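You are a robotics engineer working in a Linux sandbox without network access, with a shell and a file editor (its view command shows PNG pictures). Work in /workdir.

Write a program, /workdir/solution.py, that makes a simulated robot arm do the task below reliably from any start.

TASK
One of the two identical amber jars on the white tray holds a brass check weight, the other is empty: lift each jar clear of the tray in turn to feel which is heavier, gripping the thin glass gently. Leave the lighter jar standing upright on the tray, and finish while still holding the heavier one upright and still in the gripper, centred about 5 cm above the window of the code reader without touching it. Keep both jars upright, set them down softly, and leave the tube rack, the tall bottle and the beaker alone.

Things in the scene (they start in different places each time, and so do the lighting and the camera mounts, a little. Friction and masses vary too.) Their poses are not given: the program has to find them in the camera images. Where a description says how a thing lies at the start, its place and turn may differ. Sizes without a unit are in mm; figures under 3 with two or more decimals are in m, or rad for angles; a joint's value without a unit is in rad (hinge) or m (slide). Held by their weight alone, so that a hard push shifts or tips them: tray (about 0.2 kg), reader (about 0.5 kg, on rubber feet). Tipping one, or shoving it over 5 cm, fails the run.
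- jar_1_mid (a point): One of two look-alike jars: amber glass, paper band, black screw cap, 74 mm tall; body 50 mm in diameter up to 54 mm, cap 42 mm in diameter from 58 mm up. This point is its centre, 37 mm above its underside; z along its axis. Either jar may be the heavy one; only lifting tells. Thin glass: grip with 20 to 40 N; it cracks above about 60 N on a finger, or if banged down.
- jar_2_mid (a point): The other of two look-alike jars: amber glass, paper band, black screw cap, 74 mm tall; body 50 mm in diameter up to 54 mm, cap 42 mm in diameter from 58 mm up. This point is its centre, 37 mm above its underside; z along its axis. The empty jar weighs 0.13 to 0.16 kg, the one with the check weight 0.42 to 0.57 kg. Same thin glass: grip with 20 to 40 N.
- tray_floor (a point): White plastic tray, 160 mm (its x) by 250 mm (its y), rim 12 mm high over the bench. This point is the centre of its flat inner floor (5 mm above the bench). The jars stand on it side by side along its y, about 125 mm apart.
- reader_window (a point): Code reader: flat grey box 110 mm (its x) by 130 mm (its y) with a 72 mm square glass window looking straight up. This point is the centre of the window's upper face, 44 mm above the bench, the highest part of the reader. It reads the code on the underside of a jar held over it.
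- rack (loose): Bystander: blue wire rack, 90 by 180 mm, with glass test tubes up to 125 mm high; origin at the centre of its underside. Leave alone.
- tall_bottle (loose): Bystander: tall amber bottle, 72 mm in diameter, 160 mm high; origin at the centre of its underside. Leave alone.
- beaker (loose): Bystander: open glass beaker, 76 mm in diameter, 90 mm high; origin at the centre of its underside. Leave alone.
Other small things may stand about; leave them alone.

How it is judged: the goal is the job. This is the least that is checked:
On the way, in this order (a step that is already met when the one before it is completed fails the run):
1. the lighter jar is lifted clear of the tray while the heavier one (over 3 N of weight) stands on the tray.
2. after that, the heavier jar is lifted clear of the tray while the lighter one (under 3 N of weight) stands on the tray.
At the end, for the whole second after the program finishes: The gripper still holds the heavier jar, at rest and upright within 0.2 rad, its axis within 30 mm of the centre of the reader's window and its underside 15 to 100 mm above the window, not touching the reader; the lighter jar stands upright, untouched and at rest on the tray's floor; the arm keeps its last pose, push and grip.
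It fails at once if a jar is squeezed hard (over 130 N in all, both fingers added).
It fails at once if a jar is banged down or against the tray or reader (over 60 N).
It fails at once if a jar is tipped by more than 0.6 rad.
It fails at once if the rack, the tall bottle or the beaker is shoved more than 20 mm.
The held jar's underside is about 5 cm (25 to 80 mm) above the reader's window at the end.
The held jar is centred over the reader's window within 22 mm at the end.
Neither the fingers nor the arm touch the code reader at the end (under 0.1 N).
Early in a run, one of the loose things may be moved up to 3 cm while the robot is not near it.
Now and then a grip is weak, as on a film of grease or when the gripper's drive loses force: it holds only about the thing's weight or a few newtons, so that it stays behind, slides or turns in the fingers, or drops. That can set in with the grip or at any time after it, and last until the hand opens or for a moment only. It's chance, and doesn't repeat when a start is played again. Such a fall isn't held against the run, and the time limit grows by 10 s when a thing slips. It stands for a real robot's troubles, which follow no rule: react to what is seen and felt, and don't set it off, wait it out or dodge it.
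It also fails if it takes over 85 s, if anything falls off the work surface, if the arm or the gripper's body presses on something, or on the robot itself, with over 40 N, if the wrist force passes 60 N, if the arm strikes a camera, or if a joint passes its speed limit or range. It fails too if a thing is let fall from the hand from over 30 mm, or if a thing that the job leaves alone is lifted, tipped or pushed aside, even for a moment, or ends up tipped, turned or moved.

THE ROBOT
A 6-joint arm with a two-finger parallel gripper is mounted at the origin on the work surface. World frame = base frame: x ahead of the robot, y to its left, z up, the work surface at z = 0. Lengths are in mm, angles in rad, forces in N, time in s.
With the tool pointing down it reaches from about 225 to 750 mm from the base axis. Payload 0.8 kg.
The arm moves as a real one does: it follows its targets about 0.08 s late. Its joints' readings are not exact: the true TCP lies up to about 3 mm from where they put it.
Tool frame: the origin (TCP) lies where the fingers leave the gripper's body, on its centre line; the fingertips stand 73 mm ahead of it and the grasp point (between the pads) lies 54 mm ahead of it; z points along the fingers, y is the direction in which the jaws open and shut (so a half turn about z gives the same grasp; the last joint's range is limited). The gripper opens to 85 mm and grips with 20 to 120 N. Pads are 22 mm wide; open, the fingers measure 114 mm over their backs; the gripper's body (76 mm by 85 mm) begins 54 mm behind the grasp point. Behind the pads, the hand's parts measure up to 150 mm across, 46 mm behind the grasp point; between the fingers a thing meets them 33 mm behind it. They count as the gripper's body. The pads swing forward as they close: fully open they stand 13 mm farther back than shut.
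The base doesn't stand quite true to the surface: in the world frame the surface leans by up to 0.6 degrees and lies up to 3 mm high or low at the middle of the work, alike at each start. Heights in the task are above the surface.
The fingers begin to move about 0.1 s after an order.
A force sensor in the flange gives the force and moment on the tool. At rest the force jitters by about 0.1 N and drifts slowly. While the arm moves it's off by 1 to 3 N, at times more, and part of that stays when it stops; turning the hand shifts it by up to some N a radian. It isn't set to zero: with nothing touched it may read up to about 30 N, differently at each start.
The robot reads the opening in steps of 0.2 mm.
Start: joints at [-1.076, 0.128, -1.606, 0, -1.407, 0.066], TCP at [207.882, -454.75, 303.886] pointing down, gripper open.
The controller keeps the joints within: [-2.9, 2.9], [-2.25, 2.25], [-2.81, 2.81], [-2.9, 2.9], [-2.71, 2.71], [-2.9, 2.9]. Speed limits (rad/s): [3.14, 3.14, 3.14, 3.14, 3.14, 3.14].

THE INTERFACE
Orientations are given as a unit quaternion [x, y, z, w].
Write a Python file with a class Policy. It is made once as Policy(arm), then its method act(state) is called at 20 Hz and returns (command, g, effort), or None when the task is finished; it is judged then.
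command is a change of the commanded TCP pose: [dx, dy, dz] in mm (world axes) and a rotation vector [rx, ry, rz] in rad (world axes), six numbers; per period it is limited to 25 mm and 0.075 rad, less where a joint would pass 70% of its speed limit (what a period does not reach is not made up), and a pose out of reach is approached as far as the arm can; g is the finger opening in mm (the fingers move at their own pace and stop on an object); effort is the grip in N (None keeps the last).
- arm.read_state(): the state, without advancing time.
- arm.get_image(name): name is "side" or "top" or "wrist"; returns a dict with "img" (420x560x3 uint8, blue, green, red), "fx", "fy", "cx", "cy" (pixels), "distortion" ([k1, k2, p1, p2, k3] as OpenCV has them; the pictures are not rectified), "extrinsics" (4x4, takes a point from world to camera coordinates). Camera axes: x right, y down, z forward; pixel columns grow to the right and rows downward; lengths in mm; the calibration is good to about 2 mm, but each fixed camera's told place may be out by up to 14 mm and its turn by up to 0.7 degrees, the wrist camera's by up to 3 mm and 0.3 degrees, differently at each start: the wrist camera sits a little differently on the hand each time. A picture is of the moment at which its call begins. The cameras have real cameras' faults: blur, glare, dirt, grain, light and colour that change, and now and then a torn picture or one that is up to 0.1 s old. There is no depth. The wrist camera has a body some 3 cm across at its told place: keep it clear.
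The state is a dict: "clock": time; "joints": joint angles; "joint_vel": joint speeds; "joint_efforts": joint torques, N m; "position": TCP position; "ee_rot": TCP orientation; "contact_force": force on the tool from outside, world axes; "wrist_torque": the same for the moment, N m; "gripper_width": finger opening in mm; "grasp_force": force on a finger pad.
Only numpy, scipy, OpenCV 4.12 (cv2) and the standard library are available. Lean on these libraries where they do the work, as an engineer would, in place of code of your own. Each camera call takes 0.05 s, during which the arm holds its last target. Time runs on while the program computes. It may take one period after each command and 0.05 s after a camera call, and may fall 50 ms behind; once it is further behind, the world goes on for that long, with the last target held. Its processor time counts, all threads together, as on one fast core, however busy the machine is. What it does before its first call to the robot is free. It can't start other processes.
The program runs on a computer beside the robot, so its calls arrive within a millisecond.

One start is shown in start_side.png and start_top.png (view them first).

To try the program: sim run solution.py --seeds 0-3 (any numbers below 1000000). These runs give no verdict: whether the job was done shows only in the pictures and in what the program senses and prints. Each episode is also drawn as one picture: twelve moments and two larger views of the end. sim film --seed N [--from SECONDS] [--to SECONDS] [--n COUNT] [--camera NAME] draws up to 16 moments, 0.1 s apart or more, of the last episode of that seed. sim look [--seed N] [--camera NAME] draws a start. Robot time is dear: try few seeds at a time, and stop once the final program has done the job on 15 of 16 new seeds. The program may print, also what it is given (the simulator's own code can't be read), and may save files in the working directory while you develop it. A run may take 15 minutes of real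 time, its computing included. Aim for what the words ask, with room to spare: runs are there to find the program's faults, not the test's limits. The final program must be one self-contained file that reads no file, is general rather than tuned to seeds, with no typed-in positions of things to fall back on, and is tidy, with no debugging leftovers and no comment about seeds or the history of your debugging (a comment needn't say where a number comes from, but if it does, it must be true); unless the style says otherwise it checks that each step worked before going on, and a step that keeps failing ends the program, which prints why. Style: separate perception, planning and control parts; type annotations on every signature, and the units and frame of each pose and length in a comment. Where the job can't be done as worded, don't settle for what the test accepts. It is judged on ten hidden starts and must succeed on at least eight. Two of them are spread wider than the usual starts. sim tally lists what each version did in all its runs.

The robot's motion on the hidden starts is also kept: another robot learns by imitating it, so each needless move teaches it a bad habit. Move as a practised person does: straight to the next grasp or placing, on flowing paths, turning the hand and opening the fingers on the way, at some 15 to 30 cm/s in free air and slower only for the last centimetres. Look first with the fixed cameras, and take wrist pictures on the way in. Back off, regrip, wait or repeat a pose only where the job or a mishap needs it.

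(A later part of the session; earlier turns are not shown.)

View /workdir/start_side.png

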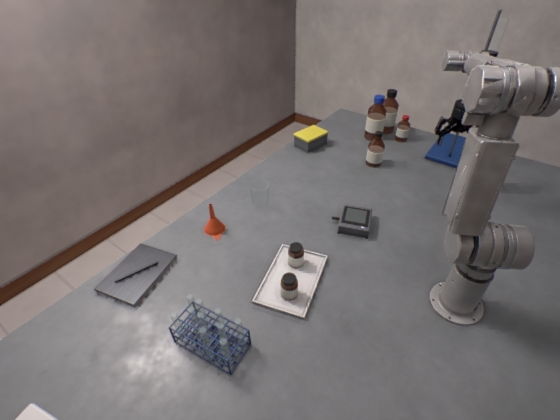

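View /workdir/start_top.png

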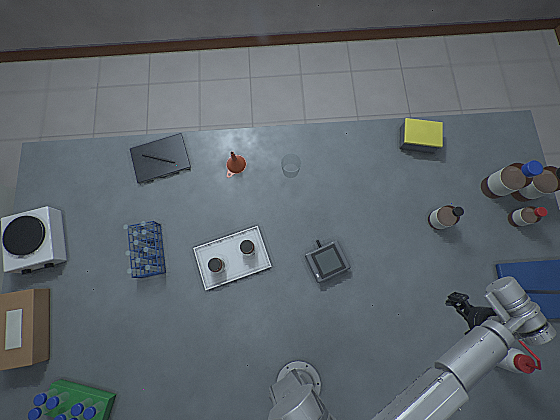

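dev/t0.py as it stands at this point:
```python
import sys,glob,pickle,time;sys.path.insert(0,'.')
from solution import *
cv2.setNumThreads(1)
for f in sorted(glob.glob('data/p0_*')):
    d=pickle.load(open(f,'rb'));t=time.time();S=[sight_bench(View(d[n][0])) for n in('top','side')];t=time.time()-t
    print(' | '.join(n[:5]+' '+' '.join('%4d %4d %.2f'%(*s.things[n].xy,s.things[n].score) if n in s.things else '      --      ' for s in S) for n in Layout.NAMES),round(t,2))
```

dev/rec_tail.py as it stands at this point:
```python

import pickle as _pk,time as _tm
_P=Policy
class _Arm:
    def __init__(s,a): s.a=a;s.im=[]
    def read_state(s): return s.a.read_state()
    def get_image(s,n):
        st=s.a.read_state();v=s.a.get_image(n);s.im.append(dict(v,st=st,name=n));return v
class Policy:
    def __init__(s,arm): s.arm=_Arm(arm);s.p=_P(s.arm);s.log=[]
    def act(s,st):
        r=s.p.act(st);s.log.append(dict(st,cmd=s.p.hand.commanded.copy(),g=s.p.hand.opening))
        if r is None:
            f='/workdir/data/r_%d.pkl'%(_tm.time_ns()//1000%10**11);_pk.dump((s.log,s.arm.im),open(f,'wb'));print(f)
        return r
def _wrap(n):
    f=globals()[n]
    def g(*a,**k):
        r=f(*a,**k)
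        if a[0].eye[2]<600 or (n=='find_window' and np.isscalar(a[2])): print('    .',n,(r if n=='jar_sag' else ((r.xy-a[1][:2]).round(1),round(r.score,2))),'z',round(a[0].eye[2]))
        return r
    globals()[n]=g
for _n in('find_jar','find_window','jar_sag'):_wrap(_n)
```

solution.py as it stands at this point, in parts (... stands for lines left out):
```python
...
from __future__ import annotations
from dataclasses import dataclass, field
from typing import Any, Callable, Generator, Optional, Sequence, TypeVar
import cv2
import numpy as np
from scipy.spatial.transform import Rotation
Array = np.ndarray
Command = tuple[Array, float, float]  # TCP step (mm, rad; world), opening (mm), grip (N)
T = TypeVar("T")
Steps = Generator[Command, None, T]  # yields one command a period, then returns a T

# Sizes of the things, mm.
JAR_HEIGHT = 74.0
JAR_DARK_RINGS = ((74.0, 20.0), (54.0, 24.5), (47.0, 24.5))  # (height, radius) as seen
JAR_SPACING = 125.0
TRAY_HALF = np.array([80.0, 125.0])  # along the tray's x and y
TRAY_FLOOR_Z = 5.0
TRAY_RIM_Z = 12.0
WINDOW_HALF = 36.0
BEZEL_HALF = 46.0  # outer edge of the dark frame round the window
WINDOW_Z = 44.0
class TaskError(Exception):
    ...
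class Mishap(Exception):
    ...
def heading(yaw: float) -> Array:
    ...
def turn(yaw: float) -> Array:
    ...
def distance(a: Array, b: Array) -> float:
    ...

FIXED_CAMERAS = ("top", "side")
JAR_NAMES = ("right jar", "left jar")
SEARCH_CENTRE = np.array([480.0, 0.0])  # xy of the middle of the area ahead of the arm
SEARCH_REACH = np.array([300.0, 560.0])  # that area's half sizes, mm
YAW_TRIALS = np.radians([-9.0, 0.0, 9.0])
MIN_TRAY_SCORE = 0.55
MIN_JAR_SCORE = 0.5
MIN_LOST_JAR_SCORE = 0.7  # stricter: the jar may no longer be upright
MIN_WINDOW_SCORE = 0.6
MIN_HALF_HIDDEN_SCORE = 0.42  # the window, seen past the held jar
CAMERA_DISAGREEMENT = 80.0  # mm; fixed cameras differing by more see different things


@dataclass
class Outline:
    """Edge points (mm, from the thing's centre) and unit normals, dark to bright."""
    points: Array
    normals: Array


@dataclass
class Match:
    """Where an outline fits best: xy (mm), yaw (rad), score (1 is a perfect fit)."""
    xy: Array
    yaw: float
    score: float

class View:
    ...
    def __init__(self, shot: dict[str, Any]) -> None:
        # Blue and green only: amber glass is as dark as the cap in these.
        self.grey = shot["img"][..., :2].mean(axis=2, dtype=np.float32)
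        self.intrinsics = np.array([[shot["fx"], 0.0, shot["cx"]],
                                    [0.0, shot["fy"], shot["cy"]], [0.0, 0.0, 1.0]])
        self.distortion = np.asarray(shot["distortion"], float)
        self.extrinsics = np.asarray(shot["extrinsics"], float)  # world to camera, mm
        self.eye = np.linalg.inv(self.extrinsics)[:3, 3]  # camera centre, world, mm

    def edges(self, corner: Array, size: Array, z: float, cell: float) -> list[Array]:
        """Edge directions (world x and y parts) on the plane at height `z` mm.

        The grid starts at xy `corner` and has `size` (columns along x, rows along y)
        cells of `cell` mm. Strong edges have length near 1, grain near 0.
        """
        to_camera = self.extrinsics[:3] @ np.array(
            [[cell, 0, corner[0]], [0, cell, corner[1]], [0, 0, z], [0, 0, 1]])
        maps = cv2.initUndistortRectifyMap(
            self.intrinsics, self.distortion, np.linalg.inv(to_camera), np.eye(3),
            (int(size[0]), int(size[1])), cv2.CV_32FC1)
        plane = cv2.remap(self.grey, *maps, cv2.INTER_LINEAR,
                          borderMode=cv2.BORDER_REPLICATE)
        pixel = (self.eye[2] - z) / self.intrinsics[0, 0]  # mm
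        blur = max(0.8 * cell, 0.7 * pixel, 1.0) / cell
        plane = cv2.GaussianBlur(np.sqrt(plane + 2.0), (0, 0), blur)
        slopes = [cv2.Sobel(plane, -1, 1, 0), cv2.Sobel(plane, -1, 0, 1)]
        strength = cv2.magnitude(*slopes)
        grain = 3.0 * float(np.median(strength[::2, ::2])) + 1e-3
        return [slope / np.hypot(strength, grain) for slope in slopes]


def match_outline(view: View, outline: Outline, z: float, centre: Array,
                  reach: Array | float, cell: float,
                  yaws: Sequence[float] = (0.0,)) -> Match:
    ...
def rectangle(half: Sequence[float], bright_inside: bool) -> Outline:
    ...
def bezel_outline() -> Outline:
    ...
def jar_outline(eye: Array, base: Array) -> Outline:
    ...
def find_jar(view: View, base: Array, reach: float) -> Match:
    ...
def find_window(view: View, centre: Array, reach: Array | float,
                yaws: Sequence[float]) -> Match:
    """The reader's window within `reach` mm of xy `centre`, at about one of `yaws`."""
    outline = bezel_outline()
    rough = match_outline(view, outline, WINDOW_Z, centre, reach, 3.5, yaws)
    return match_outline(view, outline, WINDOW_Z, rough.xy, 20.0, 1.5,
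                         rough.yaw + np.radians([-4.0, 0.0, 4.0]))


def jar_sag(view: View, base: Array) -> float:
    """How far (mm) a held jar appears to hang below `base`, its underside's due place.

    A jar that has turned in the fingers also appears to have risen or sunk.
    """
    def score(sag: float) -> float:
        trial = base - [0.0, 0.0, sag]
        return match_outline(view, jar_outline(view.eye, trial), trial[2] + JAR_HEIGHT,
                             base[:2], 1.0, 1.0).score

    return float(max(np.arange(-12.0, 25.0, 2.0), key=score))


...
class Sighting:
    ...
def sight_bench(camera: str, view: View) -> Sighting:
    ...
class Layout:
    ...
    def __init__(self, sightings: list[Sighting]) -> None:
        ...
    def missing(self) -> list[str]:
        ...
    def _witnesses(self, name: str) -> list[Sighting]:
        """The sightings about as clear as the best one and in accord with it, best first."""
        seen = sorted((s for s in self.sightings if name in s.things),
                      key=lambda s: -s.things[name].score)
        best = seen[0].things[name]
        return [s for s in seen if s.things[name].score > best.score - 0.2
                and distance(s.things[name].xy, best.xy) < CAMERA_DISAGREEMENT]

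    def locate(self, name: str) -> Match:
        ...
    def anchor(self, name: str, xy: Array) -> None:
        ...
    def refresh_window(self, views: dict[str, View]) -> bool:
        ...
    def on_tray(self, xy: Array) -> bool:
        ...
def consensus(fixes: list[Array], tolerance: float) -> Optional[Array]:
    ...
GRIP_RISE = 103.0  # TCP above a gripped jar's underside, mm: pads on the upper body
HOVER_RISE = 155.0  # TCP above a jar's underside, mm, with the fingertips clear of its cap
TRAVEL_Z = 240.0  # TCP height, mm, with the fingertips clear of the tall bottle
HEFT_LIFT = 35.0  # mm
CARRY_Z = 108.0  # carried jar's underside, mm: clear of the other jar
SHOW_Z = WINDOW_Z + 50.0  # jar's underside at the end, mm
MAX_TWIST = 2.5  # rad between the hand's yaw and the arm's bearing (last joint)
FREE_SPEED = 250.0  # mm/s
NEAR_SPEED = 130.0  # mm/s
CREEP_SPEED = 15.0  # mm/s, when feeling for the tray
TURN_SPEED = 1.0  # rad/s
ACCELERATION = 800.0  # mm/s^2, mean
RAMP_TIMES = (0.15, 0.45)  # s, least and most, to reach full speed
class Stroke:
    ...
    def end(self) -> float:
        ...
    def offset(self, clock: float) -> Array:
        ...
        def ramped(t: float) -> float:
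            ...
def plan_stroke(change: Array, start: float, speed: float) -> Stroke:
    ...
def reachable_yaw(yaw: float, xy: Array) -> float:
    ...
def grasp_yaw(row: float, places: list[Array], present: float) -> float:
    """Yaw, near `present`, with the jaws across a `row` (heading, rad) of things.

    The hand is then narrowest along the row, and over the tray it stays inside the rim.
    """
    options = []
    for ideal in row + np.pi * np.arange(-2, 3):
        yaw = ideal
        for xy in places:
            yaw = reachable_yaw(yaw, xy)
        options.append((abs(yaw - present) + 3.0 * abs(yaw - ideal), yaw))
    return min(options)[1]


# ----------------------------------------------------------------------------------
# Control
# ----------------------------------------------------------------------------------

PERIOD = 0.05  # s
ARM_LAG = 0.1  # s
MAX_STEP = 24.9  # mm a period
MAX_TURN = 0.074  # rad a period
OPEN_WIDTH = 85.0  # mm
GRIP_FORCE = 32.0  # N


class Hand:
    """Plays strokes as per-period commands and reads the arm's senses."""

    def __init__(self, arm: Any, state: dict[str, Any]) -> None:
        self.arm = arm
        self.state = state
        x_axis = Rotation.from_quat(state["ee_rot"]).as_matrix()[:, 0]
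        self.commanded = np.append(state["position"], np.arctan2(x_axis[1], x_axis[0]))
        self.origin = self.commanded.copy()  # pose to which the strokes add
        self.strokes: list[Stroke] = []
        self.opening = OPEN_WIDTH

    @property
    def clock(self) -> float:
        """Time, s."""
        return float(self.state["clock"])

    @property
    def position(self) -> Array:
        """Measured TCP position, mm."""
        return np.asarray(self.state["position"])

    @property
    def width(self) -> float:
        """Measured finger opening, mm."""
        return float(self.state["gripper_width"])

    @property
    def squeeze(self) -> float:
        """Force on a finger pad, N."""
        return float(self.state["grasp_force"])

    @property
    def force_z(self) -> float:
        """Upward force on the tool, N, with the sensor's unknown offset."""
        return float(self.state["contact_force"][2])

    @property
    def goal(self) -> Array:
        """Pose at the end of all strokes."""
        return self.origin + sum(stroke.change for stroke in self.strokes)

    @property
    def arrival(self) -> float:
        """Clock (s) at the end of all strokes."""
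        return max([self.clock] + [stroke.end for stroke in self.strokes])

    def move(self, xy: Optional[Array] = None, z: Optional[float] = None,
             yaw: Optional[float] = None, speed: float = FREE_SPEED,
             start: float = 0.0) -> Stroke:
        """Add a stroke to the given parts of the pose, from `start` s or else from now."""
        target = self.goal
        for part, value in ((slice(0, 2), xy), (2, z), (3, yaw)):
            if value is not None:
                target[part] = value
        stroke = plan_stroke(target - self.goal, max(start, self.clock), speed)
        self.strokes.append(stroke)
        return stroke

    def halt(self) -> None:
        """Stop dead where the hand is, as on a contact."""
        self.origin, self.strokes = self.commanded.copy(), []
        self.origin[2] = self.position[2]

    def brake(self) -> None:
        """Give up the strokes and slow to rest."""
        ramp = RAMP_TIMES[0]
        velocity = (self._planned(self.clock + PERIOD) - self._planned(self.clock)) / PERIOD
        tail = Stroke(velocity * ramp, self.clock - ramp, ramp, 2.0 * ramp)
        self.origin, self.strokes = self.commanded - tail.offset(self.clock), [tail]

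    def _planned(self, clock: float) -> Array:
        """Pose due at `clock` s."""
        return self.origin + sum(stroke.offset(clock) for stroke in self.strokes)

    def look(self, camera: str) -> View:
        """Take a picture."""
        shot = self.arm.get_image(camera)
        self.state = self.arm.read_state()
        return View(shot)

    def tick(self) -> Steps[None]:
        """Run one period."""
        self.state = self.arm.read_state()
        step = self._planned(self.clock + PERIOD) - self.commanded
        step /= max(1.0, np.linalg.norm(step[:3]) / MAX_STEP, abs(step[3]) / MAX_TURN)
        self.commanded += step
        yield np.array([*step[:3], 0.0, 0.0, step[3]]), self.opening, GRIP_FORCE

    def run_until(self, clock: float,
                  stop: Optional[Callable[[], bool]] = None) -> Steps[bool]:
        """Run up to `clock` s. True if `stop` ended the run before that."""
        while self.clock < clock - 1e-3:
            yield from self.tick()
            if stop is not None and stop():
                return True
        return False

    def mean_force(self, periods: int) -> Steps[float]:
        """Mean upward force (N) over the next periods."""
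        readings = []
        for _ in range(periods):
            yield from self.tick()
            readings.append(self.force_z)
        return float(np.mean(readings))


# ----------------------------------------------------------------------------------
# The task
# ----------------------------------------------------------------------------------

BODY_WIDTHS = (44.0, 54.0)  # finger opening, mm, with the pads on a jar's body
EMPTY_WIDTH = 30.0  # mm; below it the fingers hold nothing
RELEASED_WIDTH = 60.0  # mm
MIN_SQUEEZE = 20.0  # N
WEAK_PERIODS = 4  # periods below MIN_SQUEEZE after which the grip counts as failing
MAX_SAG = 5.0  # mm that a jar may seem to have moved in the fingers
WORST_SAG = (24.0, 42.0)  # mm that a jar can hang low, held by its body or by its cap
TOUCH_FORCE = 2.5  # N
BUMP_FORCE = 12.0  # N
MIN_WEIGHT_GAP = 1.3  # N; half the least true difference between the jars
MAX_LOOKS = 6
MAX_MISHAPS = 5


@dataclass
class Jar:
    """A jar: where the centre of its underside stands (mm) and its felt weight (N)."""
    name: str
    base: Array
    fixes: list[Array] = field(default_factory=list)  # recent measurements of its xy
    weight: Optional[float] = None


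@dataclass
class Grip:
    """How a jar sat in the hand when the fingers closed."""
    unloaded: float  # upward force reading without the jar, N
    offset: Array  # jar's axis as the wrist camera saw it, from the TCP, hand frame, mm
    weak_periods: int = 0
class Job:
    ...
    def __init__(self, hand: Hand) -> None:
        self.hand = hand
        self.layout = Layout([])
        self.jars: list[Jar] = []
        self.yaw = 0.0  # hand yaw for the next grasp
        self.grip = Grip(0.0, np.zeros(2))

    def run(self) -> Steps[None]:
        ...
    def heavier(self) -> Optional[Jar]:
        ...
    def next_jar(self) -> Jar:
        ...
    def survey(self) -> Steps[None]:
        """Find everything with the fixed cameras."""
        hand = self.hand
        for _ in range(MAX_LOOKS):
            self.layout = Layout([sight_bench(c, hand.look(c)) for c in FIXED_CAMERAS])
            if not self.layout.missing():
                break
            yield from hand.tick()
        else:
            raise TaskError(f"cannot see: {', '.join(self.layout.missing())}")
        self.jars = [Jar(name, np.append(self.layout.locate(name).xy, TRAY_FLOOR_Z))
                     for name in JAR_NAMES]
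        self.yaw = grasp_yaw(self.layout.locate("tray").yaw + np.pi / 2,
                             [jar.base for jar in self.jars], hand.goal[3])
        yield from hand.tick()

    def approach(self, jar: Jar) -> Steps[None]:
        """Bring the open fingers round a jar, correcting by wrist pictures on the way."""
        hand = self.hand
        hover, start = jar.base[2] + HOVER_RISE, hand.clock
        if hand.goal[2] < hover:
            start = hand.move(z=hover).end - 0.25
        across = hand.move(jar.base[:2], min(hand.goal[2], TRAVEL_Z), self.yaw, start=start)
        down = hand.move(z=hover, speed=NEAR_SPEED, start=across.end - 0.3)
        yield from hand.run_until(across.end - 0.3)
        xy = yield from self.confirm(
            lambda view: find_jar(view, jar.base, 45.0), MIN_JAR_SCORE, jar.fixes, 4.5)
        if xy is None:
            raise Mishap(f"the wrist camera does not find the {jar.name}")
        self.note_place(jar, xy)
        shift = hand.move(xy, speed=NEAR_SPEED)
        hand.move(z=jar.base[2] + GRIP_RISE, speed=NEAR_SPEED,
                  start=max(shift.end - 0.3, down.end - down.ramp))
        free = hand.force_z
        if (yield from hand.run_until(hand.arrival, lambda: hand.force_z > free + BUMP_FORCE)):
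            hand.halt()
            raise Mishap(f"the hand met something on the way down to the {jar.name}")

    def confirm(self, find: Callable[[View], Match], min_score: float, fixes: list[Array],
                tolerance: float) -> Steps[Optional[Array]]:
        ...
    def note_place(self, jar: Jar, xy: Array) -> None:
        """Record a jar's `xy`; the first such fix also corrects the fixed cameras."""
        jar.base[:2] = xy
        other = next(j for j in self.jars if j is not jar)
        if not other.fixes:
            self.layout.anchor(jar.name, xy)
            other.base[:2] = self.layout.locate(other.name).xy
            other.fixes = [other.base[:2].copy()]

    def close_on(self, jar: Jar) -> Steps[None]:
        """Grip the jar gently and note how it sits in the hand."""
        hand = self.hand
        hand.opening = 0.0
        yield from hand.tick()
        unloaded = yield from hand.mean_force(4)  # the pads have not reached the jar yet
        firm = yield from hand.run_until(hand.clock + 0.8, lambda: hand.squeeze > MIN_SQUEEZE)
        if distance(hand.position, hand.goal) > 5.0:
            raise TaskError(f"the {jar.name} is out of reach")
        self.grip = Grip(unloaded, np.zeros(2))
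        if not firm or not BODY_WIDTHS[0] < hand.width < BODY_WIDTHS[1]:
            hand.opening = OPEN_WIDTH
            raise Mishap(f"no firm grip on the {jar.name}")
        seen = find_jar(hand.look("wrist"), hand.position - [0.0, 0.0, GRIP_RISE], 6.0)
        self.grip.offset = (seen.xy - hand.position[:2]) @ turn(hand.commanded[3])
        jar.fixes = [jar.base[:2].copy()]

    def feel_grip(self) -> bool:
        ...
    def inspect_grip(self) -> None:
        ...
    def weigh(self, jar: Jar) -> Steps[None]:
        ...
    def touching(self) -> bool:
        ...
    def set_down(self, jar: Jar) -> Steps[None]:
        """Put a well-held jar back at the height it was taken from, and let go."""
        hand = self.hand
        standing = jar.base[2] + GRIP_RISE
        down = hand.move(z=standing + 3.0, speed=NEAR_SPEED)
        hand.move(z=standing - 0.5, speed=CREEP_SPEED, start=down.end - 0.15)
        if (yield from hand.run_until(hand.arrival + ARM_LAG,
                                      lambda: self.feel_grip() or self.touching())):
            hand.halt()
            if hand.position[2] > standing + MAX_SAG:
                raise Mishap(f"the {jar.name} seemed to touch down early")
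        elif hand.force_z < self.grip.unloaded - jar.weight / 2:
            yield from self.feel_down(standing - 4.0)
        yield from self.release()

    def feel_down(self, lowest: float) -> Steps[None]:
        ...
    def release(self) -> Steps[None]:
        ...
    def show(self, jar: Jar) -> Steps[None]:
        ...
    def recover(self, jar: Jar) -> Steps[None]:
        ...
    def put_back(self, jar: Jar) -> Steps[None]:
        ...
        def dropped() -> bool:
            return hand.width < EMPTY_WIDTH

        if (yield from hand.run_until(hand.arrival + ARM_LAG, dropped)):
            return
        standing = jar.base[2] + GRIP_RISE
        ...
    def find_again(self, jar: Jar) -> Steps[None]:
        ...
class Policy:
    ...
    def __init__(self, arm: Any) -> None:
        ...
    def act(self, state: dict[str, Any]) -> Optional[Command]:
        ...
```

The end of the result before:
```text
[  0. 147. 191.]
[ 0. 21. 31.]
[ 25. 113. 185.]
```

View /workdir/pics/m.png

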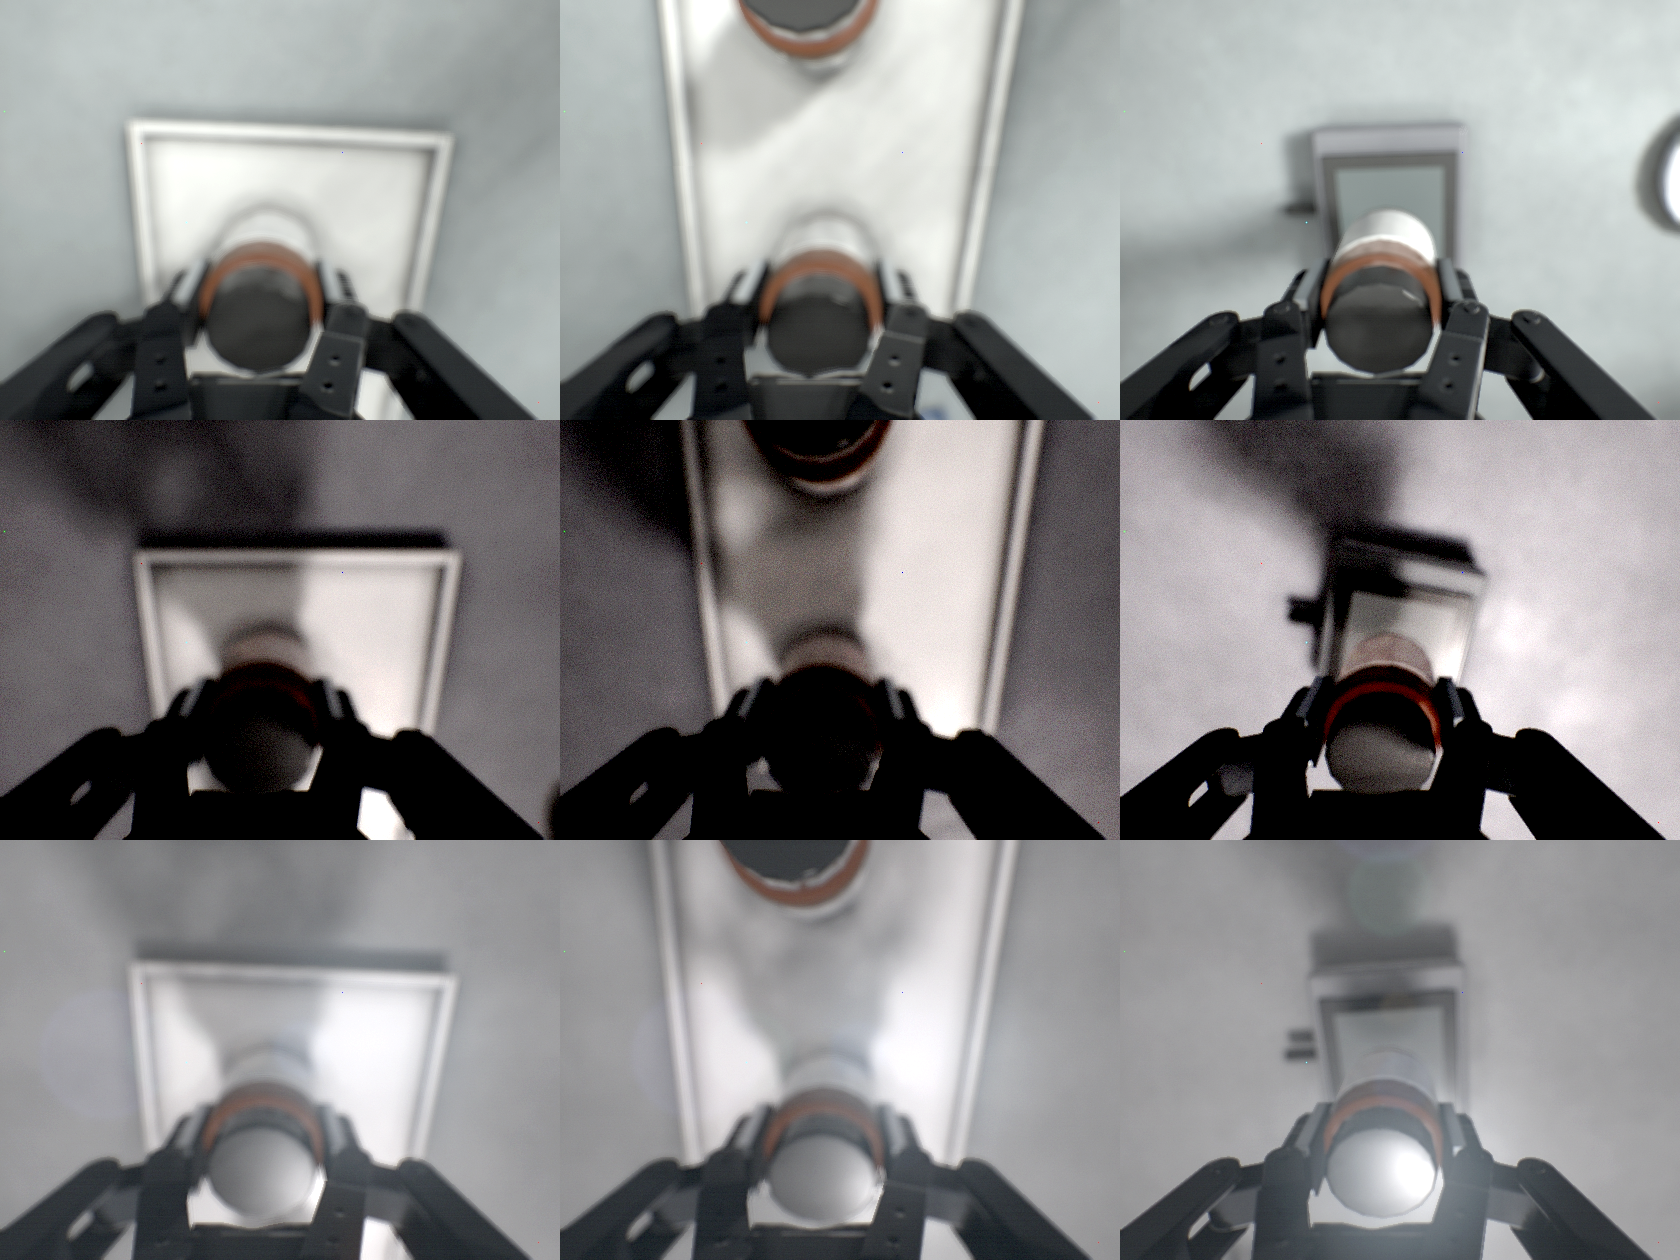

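```bash
cd /workdir; sed -i 's/grain = 3.0 \* float(np.median(strength\[::2, ::2\])) + 1e-3/grain = 4.5 * float(np.percentile(strength[::2, ::2], 20)) + 0.02/' solution.py
cat > dev/t2.py <<'E'
import sys,glob,pickle,time;sys.path.insert(0,'.')
import solution as S
from solution import *
cv2.setNumThreads(1)
np.set_printoptions(suppress=True,precision=1,linewidth=170)
H=[];A=[]
for f in sorted(glob.glob('data/r_*')):
    log,im=pickle.load(open(f,'rb'))
    for v in im:
        if v['name']!='wrist':continue
        p=v['st']['position'];m=Rotation.from_quat(v['st']['ee_rot']).as_matrix();yaw=np.arctan2(m[1,0],m[0,0])
        if v['st']['gripper_width']<55 and np.abs(v['st']['joint_vel']).max()<.02: H.append((View(v),p-[0,0,103],yaw,f))
        elif v['st']['gripper_width']>80:A.append((View(v),np.r_[p[:2],5],yaw,f))
print(len(H),len(A))
def ev(L,r):
    M=[find_jar(v,b,r) for v,b,y,f in L];O=np.array([(m.xy-b[:2])@turn(y) for m,(v,b,y,f) in zip(M,L)]);F=np.array([l[3] for l in L])
    d=np.vstack([O[F==f]-np.median(O[F==f],0) for f in set(F)]);s=np.array([m.score for m in M])
    return 'mean %.3f min %.2f'%(s.mean(),s.min()),O.mean(0),np.abs(d).max(0)
for rc in(20,20.5,21):
  for hb in(42,45,48):
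    for rb in(24,25):
        S.JAR_DARK_RINGS=((74,rc),(54,rb),(hb,rb));print(rc,hb,rb,*ev(H,6),'|',ev(A[::2],45)[0])
E
python3 dev/t2.py; sed -i 's/sight_bench(View/sight_bench(n,View/;s/Layout.NAMES/("tray",*JAR_NAMES,"window")/' dev/t0.py; python3 dev/t0.py
```

```text
63 39
20 42 24 mean 0.653 min 0.28 [0.7 1.6] [9.5 3.5] | mean 0.955 min 0.59
20 42 25 mean 0.653 min 0.28 [0.3 1.3] [9.7 4.2] | mean 0.948 min 0.54
20 45 24 mean 0.671 min 0.28 [1.4 1.1] [9.  3.7] | mean 0.958 min 0.59
20 45 25 mean 0.685 min 0.30 [1. 1.] [7.6 4.2] | mean 0.953 min 0.55
20 48 24 mean 0.681 min 0.25 [2.1 1.1] [5.6 4.6] | mean 0.959 min 0.60
20 48 25 mean 0.703 min 0.30 [1.6 0.9] [7.4 4.4] | mean 0.955 min 0.56
20.5 42 24 mean 0.630 min 0.27 [1.  1.8] [10.7  4.2] | mean 0.952 min 0.59
20.5 42 25 mean 0.627 min 0.26 [0.6 1.6] [12.6  4.7] | mean 0.944 min 0.54
20.5 45 24 mean 0.655 min 0.25 [1.7 1.5] [8.9 4.3] | mean 0.956 min 0.59
20.5 45 25 mean 0.666 min 0.25 [1.2 1.1] [9.5 5.6] | mean 0.950 min 0.55
20.5 48 24 mean 0.674 min 0.25 [2.3 1.6] [8.2 4.3] | mean 0.957 min 0.59
20.5 48 25 mean 0.692 min 0.29 [1.7 0.9] [8.9 3.3] | mean 0.953 min 0.55
21 42 24 mean 0.588 min 0.26 [1.4 2.6] [11.5  4.8] | mean 0.946 min 0.58
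21 42 25 mean 0.575 min 0.26 [1.3 2.3] [13.3  5.6] | mean 0.936 min 0.55
21 45 24 mean 0.616 min 0.26 [2.  2.4] [9.7 4.8] | mean 0.951 min 0.59
21 45 25 mean 0.612 min 0.25 [1.3 2.1] [12.5  5.7] | mean 0.944 min 0.56
21 48 24 mean 0.643 min 0.25 [2.7 2. ] [8.2 5.1] | mean 0.955 min 0.60
21 48 25 mean 0.652 min 0.24 [1.9 1.7] [9.1 3.5] | mean 0.948 min 0.56
tray  505 -150 0.94  505 -160 0.93 | right  533 -204 0.98  535 -219 0.99 | left   468  -93 0.99  470 -107 0.97 | windo  592  306 0.98  593  290 0.98 0.12
tray  525  280 0.87  500  290 0.87 | right  487  228 0.97  463  241 0.99 | left   560  334 0.93  533  344 0.98 | windo  597 -269 0.97  574 -241 0.96 0.12
tray  565  155 0.94  565  160 0.74 | right  547   89 0.96  546  105 0.98 | left   587  208 0.97  586  222 0.98 | windo  483 -287 0.90  485 -264 0.97 0.11
tray  475 -175 0.97  480 -160 0.87 | right  480 -235 0.98  483 -234 0.99 | left   458 -115 0.98  460 -110 0.98 | windo  394  257 0.96  396  264 0.97 0.12
tray  490  315 0.93  490  320 0.92 | right  481  259 0.98  479  267 0.97 | left   514  376 0.97  512  384 0.96 | windo  499 -173 0.97  504 -159 0.92 0.12
tray  485 -230 0.97  490 -225 0.76 | right  486 -289 0.98  490 -282 0.99 | left   509 -170 0.99  511 -162 0.99 | windo  438  334 0.95  434  339 0.98 0.12
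tray  600  280 0.95  615  285 0.81 | right  610  222 0.97  621  231 0.99 | left   595  339 0.95  607  349 0.98 | windo  513 -141 0.90  518 -134 0.97 0.12
tray  570 -275 0.90  575 -265 0.71 | right  553 -333 0.98  556 -317 0.98 | left   580 -215 0.99  583 -198 0.97 | windo  534  327 0.97  538  341 0.98 0.12
tray  485  240 0.84  475  230 0.82 | right  487  182 0.98  477  175 0.98 | left   468  300 0.97  459  293 0.98 | windo  522 -253 0.98  515 -262 0.97 0.12
tray  670 -100 0.83  645  -65 0.89 | right  689 -155 0.97  662 -114 0.99 | left   652  -42 0.97  626   -5 0.98 | windo  499  213 0.88  475  236 0.98 0.12
tray  555  165 0.95  550  180 0.74 | right  546  105 0.98  541  130 0.99 | left   587  222 0.97  582  245 0.99 | windo  497 -229 0.97  495 -201 0.97 0.11
tray  575  250 0.84  605  250 0.84 | right  543  193 0.97  573  195 0.97 | left   598  306 0.98  628  308 0.98 | windo  366 -250 0.98  397 -253 0.96 0.12
tray  615 -190 0.93  630 -180 0.56 | right  588 -245 0.98  599 -242 0.98 | left   637 -135 0.98  647 -130 0.98 | windo  555  260 0.95  555  266 0.96 0.12
tray  410 -130 0.95  395 -140 0.81 | right  395 -190 0.96  378 -198 0.99 | left   434  -76 0.96  416  -82 0.98 | windo  629  259 0.80  606  253 0.98 0.13
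tray  585 -255 0.90  595 -265 0.86 | right  607 -311 0.96  616 -318 0.98 | left   565 -190 0.98  574 -196 0.93 | windo  595  250 0.95  580  541 0.62 0.12
tray  510  125 0.96  500  130 0.81 | right  495   58 0.98  462  101 0.81 | left   543  181 0.97  532  188 0.94 | windo  520 -141 0.93  506 -129 0.92 0.12
```

```bash
cd /workdir; cat solution.py > dev/probe2.py; cat >> dev/probe2.py <<'E'
def _run(self):
    hand=self.hand
    yield from self.survey(); jar=self.next_jar(); yield from self.approach(jar)
    for d in (0,3,6,10,16,22):
        hand.move(z=5+GRIP_RISE+d); yield from hand.run_until(hand.arrival+.1)
        hand.opening=0; yield from hand.run_until(hand.clock+1,lambda:hand.squeeze>20); yield from hand.tick(); hand.look('wrist'); print(d,hand.width)
        hand.opening=56; yield from hand.run_until(hand.clock+.25)
Job.run=_run
E
head -14 dev/rec_tail.py | sed 's#data/r_#data/s_#' >> dev/probe2.py; tail -4 dev/probe2.py | cut -c1-60; sim run dev/probe2.py --seeds 5,9 | grep -v drawn
cat > dev/t3.py <<'E'
import sys,glob,pickle,time;sys.path.insert(0,'.')
from solution import *
def feat(img):
    g=cv2.GaussianBlur(np.sqrt(img.astype(np.float32)+2),(0,0),2.)
    l=g[...,:2].mean(2);c=2*(g[...,2]-l)
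    o=np.dstack([cv2.Sobel(a,-1,*d) for a in(l,c) for d in((1,0),(0,1))])
    return o
def box(v):
    p=v['st']['position'];m=Rotation.from_quat(v['st']['ee_rot']).as_matrix();x,y=m[:,0],m[:,1];b=p-[0,0,103]
    P=np.array([b+[0,0,35]+25*x+s*16*y for s in(-1,1)]+[b+[0,0,74]-20*x]);V=View(v)
    uv=cv2.projectPoints(P,cv2.Rodrigues(V.extrinsics[:3,:3])[0],V.extrinsics[:3,3],V.intrinsics,V.distortion)[0][:,0]
    return (*uv.min(0).astype(int),*uv.max(0).astype(int))
def cmp(a,b):
    x0,y0,x1,y1=box(a);A=feat(a['img'])[y0:y1,x0:x1];B=feat(b['img'])[y0-40:y1+25,x0:x1]
    s=cv2.matchTemplate(B,A,cv2.TM_CCORR_NORMED)[:,0];return '%d (%.2f/%.2f)'%(s.argmax()-40,s.max(),s[38:43].max())
for f in sorted(glob.glob('data/[rs]_*')):
    log,im=pickle.load(open(f,'rb'));ref=None;out=[]
    for v in im:
        if v['name']!='wrist':continue
        if v['st']['gripper_width']>60: ref=None;continue
        if ref is None: ref=v;out.append('|');continue
        out.append(cmp(ref,v))
    print(f[5:9],box(ref),*out)
E
python3 dev/t3.py
```

```text
    def act(s,st):
        r=s.p.act(st);s.log.append(dict(st,cmd=s.p.hand.comm
        if r is None:
            f='/workdir/data/s_%d.pkl'%(_tm.time_ns()//1000%
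seed 5: ran (1.52 s, 0.12 s of it while the program computed)
  peaks (forces smoothed over 0.04 s; joint_speed as a share of its limit): {'wrist_N': 0.01, 'joint_speed': 0.0}
seed 9: ran (1.52 s, 0.12 s of it while the program computed)
  peaks (forces smoothed over 0.04 s; joint_speed as a share of its limit): {'wrist_N': 0.01, 'joint_speed': 0.0}
2 run
r_23 (np.int64(228), np.int64(229), np.int64(301), np.int64(380)) | 1 (0.94/0.94) | 0 (0.96/0.96) 0 (0.81/0.81) 1 (0.75/0.75) 1 (0.77/0.77) 0 (0.80/0.80) 1 (0.80/0.80)
r_23 (np.int64(228), np.int64(229), np.int64(301), np.int64(380)) | 0 (0.96/0.96) | -5 (0.92/0.81) -4 (0.81/0.74) -4 (0.81/0.74) -4 (0.81/0.74) -4 (0.80/0.74) -4 (0.79/0.73)
r_23 (np.int64(228), np.int64(229), np.int64(301), np.int64(380)) | 0 (0.93/0.93) | 0 (0.96/0.96) | 0 (0.93/0.93) -1 (0.62/0.62) 0 (0.73/0.73) -1 (0.70/0.70) 0 (0.68/0.68) -1 (0.68/0.68)
r_23 (np.int64(228), np.int64(229), np.int64(301), np.int64(380)) | 0 (0.93/0.93) | 0 (0.91/0.91) | 0 (0.90/0.90) 0 (0.86/0.86) 0 (0.90/0.90) 0 (0.89/0.89) 0 (0.88/0.88) 0 (0.88/0.88)
r_24 (np.int64(228), np.int64(229), np.int64(301), np.int64(380)) | 0 (0.95/0.95) | 0 (0.97/0.97) 0 (0.88/0.88) 0 (0.89/0.89) 0 (0.89/0.89)
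r_24 (np.int64(228), np.int64(229), np.int64(301), np.int64(380)) | 1 (0.84/0.84) | 1 (0.84/0.84) 1 (0.76/0.76) 1 (0.78/0.78)
r_24 (np.int64(228), np.int64(229), np.int64(301), np.int64(380)) | 0 (0.87/0.87) | 0 (0.83/0.83) 0 (0.65/0.65) 1 (0.55/0.55) 2 (0.49/0.49) 1 (0.53/0.53) 1 (0.48/0.48) 1 (0.48/0.48) 2 (0.48/0.48)
r_24 (np.int64(228), np.int64(229), np.int64(301), np.int64(380)) | 0 (0.96/0.96) | 0 (0.96/0.96) | 1 (0.80/0.80) 1 (0.82/0.82) 0 (0.83/0.83)
r_24 (np.int64(228), np.int64(229), np.int64(301), np.int64(380)) | 0 (0.95/0.95) | 0 (0.96/0.96) 1 (0.85/0.85) 1 (0.87/0.87)
r_24 (np.int64(228), np.int64(229), np.int64(301), np.int64(380)) | 0 (0.93/0.93) | 0 (0.93/0.93) | 0 (0.86/0.86) 0 (0.84/0.84) 0 (0.84/0.84) 0 (0.83/0.83)
```

```bash
cd /workdir; echo "            _pk.dump((s.log,s.arm.im),open(f,'wb'))
        return r" >> dev/probe2.py; sim run dev/probe2.py --seeds 5,9 | grep -v drawn; python3 dev/t3.py | grep '^s_'
```

```text
seed 5: ran (10.32 s, 0.12 s of it while the program computed)
  peaks (forces smoothed over 0.04 s; joint_speed as a share of its limit): {'wrist_N': 12.02, 'joint_speed': 0.29}
  printed:
    0 46.870000000000005
    3 46.870000000000005
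    6 46.655
    10 46.655
    16 46.225
    22 40.635
    /workdir/data/s_24270661118.pkl
seed 9: ran (11.27 s, 0.12 s of it while the program computed)
  peaks (forces smoothed over 0.04 s; joint_speed as a share of its limit): {'wrist_N': 3.85, 'joint_speed': 0.21}
  printed:
    0 46.870000000000005
    3 46.870000000000005
    6 46.655
    10 46.440000000000005
    16 46.225
    22 40.635
    /workdir/data/s_24270034562.pkl
2 run
s_24 (np.int64(228), np.int64(229), np.int64(301), np.int64(380)) | -4 (0.96/0.89) -8 (0.91/0.61) -12 (0.82/0.27) -17 (0.72/0.05) -22 (0.61/-0.04)
s_24 (np.int64(228), np.int64(229), np.int64(301), np.int64(380)) | -3 (0.73/0.72) -7 (0.61/0.44) -11 (0.64/0.19) -16 (0.58/0.23) -21 (0.53/0.22)
```

```bash
cd /workdir; python3 - <<'E'
s=open('solution.py').read()
def sub(a,b,new):
    global s
    i=s.index(a);j=s.index(b,i);s=s[:i]+new+s[j:]
def rep(a,b):
    global s
    assert s.count(a)==1,a
    s=s.replace(a,b)
rep("((74.0, 20.0), (54.0, 24.5), (47.0, 24.5))","((74.0, 20.0), (54.0, 24.5), (48.0, 24.5))")
rep("""        # Blue and green only: amber glass is as dark as the cap in these.
        self.grey = shot["img"][..., :2].mean(axis=2, dtype=np.float32)
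""","""        blue, green, self.red = cv2.split(shot["img"].astype(np.float32))
        self.grey = (blue + green) / 2.0  # without red, amber glass is as dark as a cap
""")
rep('''    def edges(self''','''    def project(self, points: Array) -> Array:
        """Pixels (column, row) of world `points` (mm)."""
        pixels, _ = cv2.projectPoints(points, cv2.Rodrigues(self.extrinsics[:3, :3])[0],
                                      self.extrinsics[:3, 3], self.intrinsics, self.distortion)
        return pixels[:, 0]

    def edges(self''')
sub('def jar_sag','@dataclass\nclass Sighting','''class HeldJarPicture:
    """The strip of wrist picture between the fingers that a just-gripped jar fills."""

    SEARCH_ROWS = (40, 25)  # pixels searched above and below

    def __init__(self, view: View, base: Array, yaw: float) -> None:
        """`base` is the centre of the jar's underside (mm), `yaw` the hand's (rad)."""
        marks = np.array([[25.0, -16.0, 35.0], [25.0, 16.0, 35.0],  # paper band
                          [-20.0, 0.0, JAR_HEIGHT],  # far rim of the cap
                          [25.0, 0.0, 54.0], [25.0, 0.0, 53.0]])  # shoulder, 1 mm lower
        marks[:, :2] = marks[:, :2] @ turn(yaw).T  # from the hand's axes to the world's
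        pixels = view.project(base + marks)
        self.rows_per_mm = pixels[4, 1] - pixels[3, 1]
        self.left, self.top = pixels[:3].min(axis=0).astype(int)
        self.right, self.bottom = pixels[:3].max(axis=0).astype(int)
        self.template = self._features(view, 0, 0)

    def _features(self, view: View, above: int, below: int) -> Array:
        """Slopes of brightness and of amber colour in the strip, lengthened by some rows."""
        strip = np.s_[self.top - above:self.bottom + below, self.left:self.right]
        grey, red = (cv2.GaussianBlur(np.sqrt(channel + 2.0), (0, 0), 2.0)
                     for channel in (view.grey, view.red))
        return np.dstack([cv2.Sobel(channel, -1, *order)[strip]
                          for channel in (grey, 2.0 * (red - grey))
                          for order in ((1, 0), (0, 1))])

    def sag(self, view: View) -> float:
        """How far (mm) the jar seems to have slid down; a turn also shows as a slide."""
        scores = cv2.matchTemplate(self._features(view, *self.SEARCH_ROWS), self.template,
                                   cv2.TM_CCORR_NORMED)
        return float((scores.argmax() - self.SEARCH_ROWS[0]) / self.rows_per_mm)


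''')
rep("MIN_JAR_SCORE = 0.5\n","MIN_JAR_SCORE = 0.55\n");rep("MIN_LOST_JAR_SCORE = 0.7 ","MIN_LOST_JAR_SCORE = 0.78 ");rep("MIN_WINDOW_SCORE = 0.6","MIN_WINDOW_SCORE = 0.7")
rep("best.score - 0.2","best.score - 0.1")
rep('''    offset: Array  # jar's axis as the wrist camera saw it, from the TCP, hand frame, mm
''','''    picture: Optional[HeldJarPicture] = None
    sag: float = 0.0  # how far it has slid down since, mm
''')
s=s.replace("Grip(0.0, np.zeros(2))","Grip(0.0)").replace("Grip(unloaded, np.zeros(2))","Grip(unloaded)")
sub('        seen = find_jar(hand.look','        jar.fixes = [jar.base','''        self.grip.picture = HeldJarPicture(
            hand.look("wrist"), hand.position - [0.0, 0.0, GRIP_RISE], hand.commanded[3])
''')
sub('''        hand = self.hand
        for _ in range(2):''','    def weigh','''        grip = self.grip
        for _ in range(2):
            grip.sag = grip.picture.sag(self.hand.look("wrist"))
            if abs(grip.sag) <= MAX_SAG:
                return
        raise Mishap(f"the jar has moved about {grip.sag:.0f} mm in the fingers")

''')
rep("""        standing = jar.base[2] + GRIP_RISE
        down =""","""        standing = jar.base[2] + GRIP_RISE + max(self.grip.sag, 0.0)
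        down =""")
sub('''        """Record a jar's `xy`''','    def close_on','''        """Record a jar's `xy`; while it is unmoved this also corrects the fixed cameras."""
        jar.base[:2] = xy
        if not jar.touched:
            self.layout.anchor(jar.name, xy)
        for other in self.jars:
            if not other.fixes:
                other.base[:2] = self.layout.locate(other.name).xy
                other.fixes = [other.base[:2].copy()]

''')
rep("    weight: Optional[float] = None\n","    weight: Optional[float] = None\n    touched: bool = False\n")
rep("""        hand.opening = 0.0
""","""        hand.opening, jar.touched = 0.0, True
""")
rep("MAX_LOOKS = 6","MAX_LOOKS = 4")
open('solution.py','w').write(s)
t=open('dev/rec_tail.py').read().replace(",'jar_sag'):",'):')+'''
_s=HeldJarPicture.sag
def _sag(s,v):
    r=_s(s,v);print('    . sag %.1f'%r);return r
HeldJarPicture.sag=_sag
'''
open('dev/rec_tail.py','w').write(t)
E
cat > dev/go.sh <<'E'
cd /workdir; cat solution.py dev/rec_tail.py $2 > dev/rec.py; sim run dev/rec.py --seeds $1 | sed 's/array//;s/  peaks.*limit)://' | awk '/^seed|Recover|Stopped|Done|rror|INJ/{printf "\n"} {gsub(/^ +/," ");printf "%s",$0}' | sed 's/ \. find_/ |/g;s/  */ /g'; echo
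E
bash dev/go.sh 10-17
```

```text

seed 10: ran (17.22 s, 0.12 s of it while the program computed) {'wrist_N': 6.49, 'joint_speed': 0.27} printed: |jar (([ 6. , -14.7]), 0.99) z 314 |jar (([ 6. , -14.7]), 0.99) z 308 . sag -0.9 The right jar feels 5.1 N. |jar (([-0.7, -2.7]), 0.98) z 232 . sag -0.0 The left jar feels 2.7 N. |jar (([3.3, 0. ]), 0.99) z 231 |window (([ 2. , -17.5]), 0.97) z 1199 |window (([-1.5, 9. ]), 0.96) z 882 |window (([ 1.5, -7. ]), 0.86) z 281 |window (([ 1.5, -5. ]), 0.69) z 269 . sag -0.9
 Done: the right jar is held over the reader. /workdir/data/r_24331375889.pkl
seed 11: ran (15.07 s, 0.12 s of it while the program computed) {'wrist_N': 7.37, 'joint_speed': 0.27} printed: |jar (([ 0., -2.]), 0.98) z 314 |jar (([ 0.6, -1.3]), 0.99) z 308 . sag -0.0 The right jar feels 1.5 N. |jar (([ 0.7, -2.7]), 0.97) z 232 . sag -0.0 The left jar feels 5.2 N. |window (([-24.5, 29.5]), 0.97) z 1201 |window (([ 5.5, 26.5]), 0.97) z 889 |window (([-3.5, 3.5]), 0.8) z 282 . sag -0.9
 Done: the left jar is held over the reader. /workdir/data/r_24323664813.pkl
seed 12: ran (13.62 s, 0.12 s of it while the program computed) {'wrist_N': 7.66, 'joint_speed': 0.27} printed: |jar (([ -2.7, -16. ]), 0.98) z 316 |jar (([ -3.3, -15.4]), 0.99) z 309 . sag 0.9 The right jar feels 1.9 N. |jar (([ 0. , -1.3]), 0.97) z 231 . sag 0.9 The left jar feels 4.5 N. |window (([-10.5, 22.5]), 0.95) z 1181 |window (([-10.5, 26.5]), 0.96) z 877 |window (([ -5.5, -24.5]), 0.45) z 281 |window (([5., 2.]), 0.73) z 268 . sag 1.9
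 Done: the left jar is held over the reader. /workdir/data/r_24323101056.pkl
seed 13: ran (12.57 s, 0.12 s of it while the program computed) {'wrist_N': 6.32, 'joint_speed': 0.32} printed: |jar (([-4. , -7.3]), 0.95) z 319 |jar (([-4. , -6.7]), 0.98) z 311 . sag -0.0 The right jar feels 2.3 N. |jar (([ 0.7, -1.3]), 0.86) z 232 . sag -0.0 The left jar feels 5.2 N. |window (([ 12.5, -19. ]), 0.8) z 1200 |window (([-10.5, -24.5]), 0.98) z 876 |window (([ 3., -7.]), 0.53) z 281 |window (([ 3.5, -5. ]), 0.55) z 268 . sag -0.0
 Done: the left jar is held over the reader. /workdir/data/r_24321639648.pkl
seed 14: ran (17.21 s, 0.11 s of it while the program computed) {'wrist_N': 7.05, 'joint_speed': 0.23} printed: |jar (([ -4.7, -11.4]), 0.99) z 316 |jar (([ -4. , -11.4]), 0.98) z 309 . sag -0.9 The right jar feels 5.8 N. |jar (([ 2. , -2.7]), 0.98) z 232 . sag -0.0 The left jar feels 2.3 N. |jar (([ 2. , -0.6]), 0.99) z 232 |window (([21., 9.]), 0.94) z 1189 |window (([38.5, 7. ]), 0.4) z 857 |window (([ 3.5, -2. ]), 0.55) z 282 . sag 2.8
 Done: the right jar is held over the reader. /workdir/data/r_24346653904.pkl
seed 15: ran (16.22 s, 0.12 s of it while the program computed) {'wrist_N': 5.91, 'joint_speed': 0.29} printed: |jar (([ 3.3, -8. ]), 0.99) z 315 |jar (([ 3.3, -8. ]), 0.99) z 308 . sag -0.9 The right jar feels 4.3 N. |jar (([-1.3, -3.4]), 0.98) z 231 . sag -0.9 The left jar feels 2.2 N. |jar (([ 3.4, -2.6]), 0.99) z 231 |window (([17.5, 22.5]), 0.92) z 1199 |window (([ 3.5, 33.5]), 0.6) z 870 |window (([-1.5, -5. ]), 0.79) z 281 . sag -0.9
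 Done: the right jar is held over the reader. /workdir/data/r_24345476358.pkl
seed 16: ran (16.22 s, 0.12 s of it while the program computed) {'wrist_N': 7.1, 'joint_speed': 0.29} printed: |jar (([-2.7, 10.7]), 0.97) z 317 |jar (([-2. , 11.4]), 0.99) z 308 . sag -0.0 The right jar feels 6.3 N. |jar (([ 0., -4.]), 0.97) z 231 . sag -0.0 The left jar feels 1.3 N. |jar (([ 2. , -0.7]), 0.97) z 232 |window (([-14. , -29.5]), 0.93) z 1194 |window (([ 5., -28.]), 0.95) z 849 |window (([ 2. , -3.5]), 0.57) z 281 . sag 0.9
 Done: the right jar is held over the reader. /workdir/data/r_24347160376.pkl
seed 17: ran (16.37 s, 0.12 s of it while the program computed) {'wrist_N': 6.7, 'joint_speed': 0.27} printed: |jar (([ 9.4, -7.3]), 0.97) z 315 |jar (([ 9.4, -6.7]), 0.98) z 308 . sag -0.0 The right jar feels 5.6 N. |jar (([ 0.7, -1.3]), 0.96) z 232 . sag -0.0 The left jar feels 2.1 N. |jar (([2., 0.]), 0.98) z 232 |window (([-16. , 1.5]), 0.98) z 1179 |window (([ -1.5, -21. ]), 0.88) z 847 |window (([-2. , -1.5]), 0.79) z 281 . sag 0.9
 Done: the right jar is held over the reader. /workdir/data/r_24353170678.pkl
seed 10 drawn, picture: /workdir/pics/film_42_10.png
seed 11 drawn, picture: /workdir/pics/film_42_11.png
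seed 12 drawn, picture: /workdir/pics/film_42_12.png
seed 13 drawn, picture: /workdir/pics/film_42_13.png
seed 14 drawn, picture: /workdir/pics/film_42_14.png
seed 15 drawn, picture: /workdir/pics/film_42_15.png
seed 16 drawn, picture: /workdir/pics/film_42_16.png
seed 17 drawn, picture: /workdir/pics/film_42_17.png8 run
```

```bash
cd /workdir; sed -i 's/MIN_HALF_HIDDEN_SCORE = 0.42/MIN_HALF_HIDDEN_SCORE = 0.5/' solution.py
python3 - <<'E'
import glob,pickle,numpy as np
for f in sorted(glob.glob('data/r_*')):
    log,im=pickle.load(open(f,'rb'));held=False;o=[]
    for s in log:
        if s['g']>0: held=False
        elif s['grasp_force']>25: held=True
        elif held:o.append((round(s['clock'],2),round(s['grasp_force'])))
    if o:print(f,o)
E
cat > dev/inj.py <<'E'
_R=Policy
_show=Job.show;_weigh=Job.weigh;PH={}
def _sh(s,j):
    PH.setdefault('show',s.hand.clock);PH['w']=s.layout.locate('window').xy;return (yield from _show(s,j))
def _we(s,j):
    PH.setdefault('weigh',s.hand.clock);return (yield from _weigh(s,j))
Job.show=_sh;Job.weigh=_we
_sq=Hand.squeeze.fget
Hand.squeeze=property(lambda s:5. if PH.get('weak') and s.opening==0 else _sq(s))
class Policy(_R):
    t0=None
    def act(s,st):
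        r=super().act(st)
        if r is None:return r
        t=st['clock'];h=s.p.hand
        if h.opening>0:PH['weak']=False
        go={'behind':lambda:'weigh' in PH,'carry':lambda:t>PH.get('show',99)+1.35,'reader':lambda:t>PH.get('show',99)+.8 and t>h.arrival-.15,'weak':lambda:t>PH.get('show',99)+1.3}[MODE]
        if s.t0 is None and go():
            s.t0=t;print('INJ',MODE,round(t,2),st['position'].round());PH['weak']=MODE=='weak'
        if s.t0 is not None and MODE!='weak' and t<s.t0+(.3 if MODE=='behind' else .2) and r[1]==0: r=(r[0],52.,r[2])
        return r
E
for m in behind:18 carry:19 reader:20 weak:21; do (echo "MODE='${m%:*}'"; cat dev/inj.py) > dev/inj_m.py; bash dev/go.sh ${m#*:} dev/inj_m.py; done
```

```text
data/r_23955878082.pkl [(8.4, 22), (8.45, 11), (8.5, 23)]

seed 18: ran (16.22 s, 0.12 s of it while the program computed) {'wrist_N': 6.4, 'joint_speed': 0.28} printed: |jar (([ 4. , -19.4]), 0.96) z 316 |jar (([ 4., -20.]), 0.98) z 309
 INJ behind 4.03 [ 619. -222. 108.]
 Recovering at 4.4 s: the grip has lost its force. |jar (([-0.7, 0. ]), 0.97) z 233 |jar (([-0.7, 0. ]), 0.97) z 233 |jar (([-10.6, -23.4]), 0.63) z 233 |jar (([-10. , -23.5]), 0.61) z 233 |jar (([0., 0.]), 0.97) z 233 . sag -0.9 The right jar feels 1.5 N. |jar (([ 0., -2.]), 0.94) z 231 . sag -0.0 The left jar feels 5.5 N. |window (([ 3.5, 42. ]), 0.98) z 1186 |window (([-4., 56.]), 0.97) z 876 |window (([-5., 7.]), 0.57) z 282 |window (([-5., 7.]), 0.65) z 270 . sag -0.0
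 Done: the left jar is held over the reader. /workdir/data/r_24395841490.pkl
seed 18 drawn, picture: /workdir/pics/film_43_18.png1 run

seed 19: ran (13.71 s, 0.11 s of it while the program computed) {'wrist_N': 7.11, 'joint_speed': 0.37} printed: |jar (([-13.4, -14. ]), 0.98) z 320 |jar (([-13.4, -14. ]), 0.98) z 310 . sag -0.0 The right jar feels 2.5 N. |jar (([ 0.7, -1.3]), 0.93) z 232 . sag 0.9 The left jar feels 5.7 N. |window (([30. , 29.5]), 0.97) z 1186 |window (([33., 23.]), 0.95) z 866
 INJ carry 9.76 [432. 45. 211.]
 Recovering at 10.1 s: the grip has lost its force. |jar (([-30.1, -15.4]), 0.43) z 282 |jar (([108.7, 34.2]), 0.35) z 282 |jar (([-26. , -28.6]), 0.43) z 282 |jar (([ 9.8, 56.7]), 0.49) z 282 |jar (([27.4, 20.7]), 0.34) z 312 |jar (([-81.8, 28. ]), 0.32) z 312 |jar (([ 4.7, 35.9]), 0.32) z 312 |jar (([11.3, 63.4]), 0.33) z 312 |jar (([36.7, 14.6]), 0.34) z 362 |jar (([-81.8, 29.9]), 0.42) z 362 |jar (([30.7, 3.9]), 0.33) z 362 |jar (([-70. , 13.9]), 0.39) z 362
 Stopped: the left jar is not to be found upright /workdir/data/r_24417557469.pkl
seed 19 drawn, picture: /workdir/pics/film_44_19.png1 run

seed 20: ran (16.57 s, 0.12 s of it while the program computed) {'wrist_N': 7.4, 'joint_speed': 0.24} printed: |jar (([-8. , 6.7]), 0.99) z 319 |jar (([-8. , 6.7]), 0.99) z 310 . sag -0.9 The right jar feels 2.3 N. |jar (([ 1.3, -2.7]), 0.99) z 232 . sag 3.7 The left jar feels 5.9 N. |window (([ 1.5, -35. ]), 0.98) z 1202 |window (([ 14. , -24.5]), 0.97) z 850 |window (([ 3.5, -3.5]), 0.6) z 281
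 INJ reader 11.32 [458. 197. 196.]
 Recovering at 11.6 s: the grip has lost its force. |jar (([28.5, 23.2]), 0.68) z 269 |jar (([28.5, 23.2]), 0.68) z 269 |jar (([20.7, -0.8]), 0.87) z 269 |jar (([20.7, -0.8]), 0.87) z 269 |jar (([0., 0.]), 0.87) z 269 |window (([ 1.5, -12.5]), 0.62) z 1202 |window (([15.5, -2. ]), 0.64) z 850 |window (([ 3.5, -4. ]), 0.63) z 228 |window (([ 5. , -5.5]), 0.71) z 263 . sag -0.0
 Done: the left jar is held over the reader. /workdir/data/r_24446663982.pkl
seed 20 drawn, picture: /workdir/pics/film_45_20.png1 run

seed 21: ran (25.96 s, 0.11 s of it while the program computed) {'wrist_N': 7.19, 'joint_speed': 0.28} printed: |jar (([ 4. , -15.4]), 0.99) z 314 |jar (([ 4.7, -14. ]), 0.99) z 308 . sag 1.9 The right jar feels 5.8 N. |jar (([-0.7, -2.1]), 0.98) z 232 . sag -0.0 The left jar feels 1.5 N. |jar (([ 1.4, -2. ]), 0.99) z 232 |window (([ 28., -14.]), 0.98) z 1187 |window (([-5.5, -7. ]), 0.91) z 854
 INJ weak 14.81 [525. 13. 211.]
 Recovering at 15.0 s: the grip has lost its force. |jar (([ 0. , -1.4]), 0.99) z 232 |jar (([ 0. , -1.4]), 0.99) z 232 |jar (([-12.1, -25.5]), 0.78) z 232 |jar (([-12.1, -25.5]), 0.78) z 232 |jar (([0., 0.]), 0.99) z 232 |window (([12., 12.]), 0.98) z 1187 |window (([-19.5, 19. ]), 0.91) z 854 |window (([-3.5, -5. ]), 0.85) z 281 |window (([-2., -5.]), 0.69) z 270 . sag -0.0
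 Done: the right jar is held over the reader. /workdir/data/r_24483965660.pkl
seed 21 drawn, picture: /workdir/pics/film_46_21.png1 run
```

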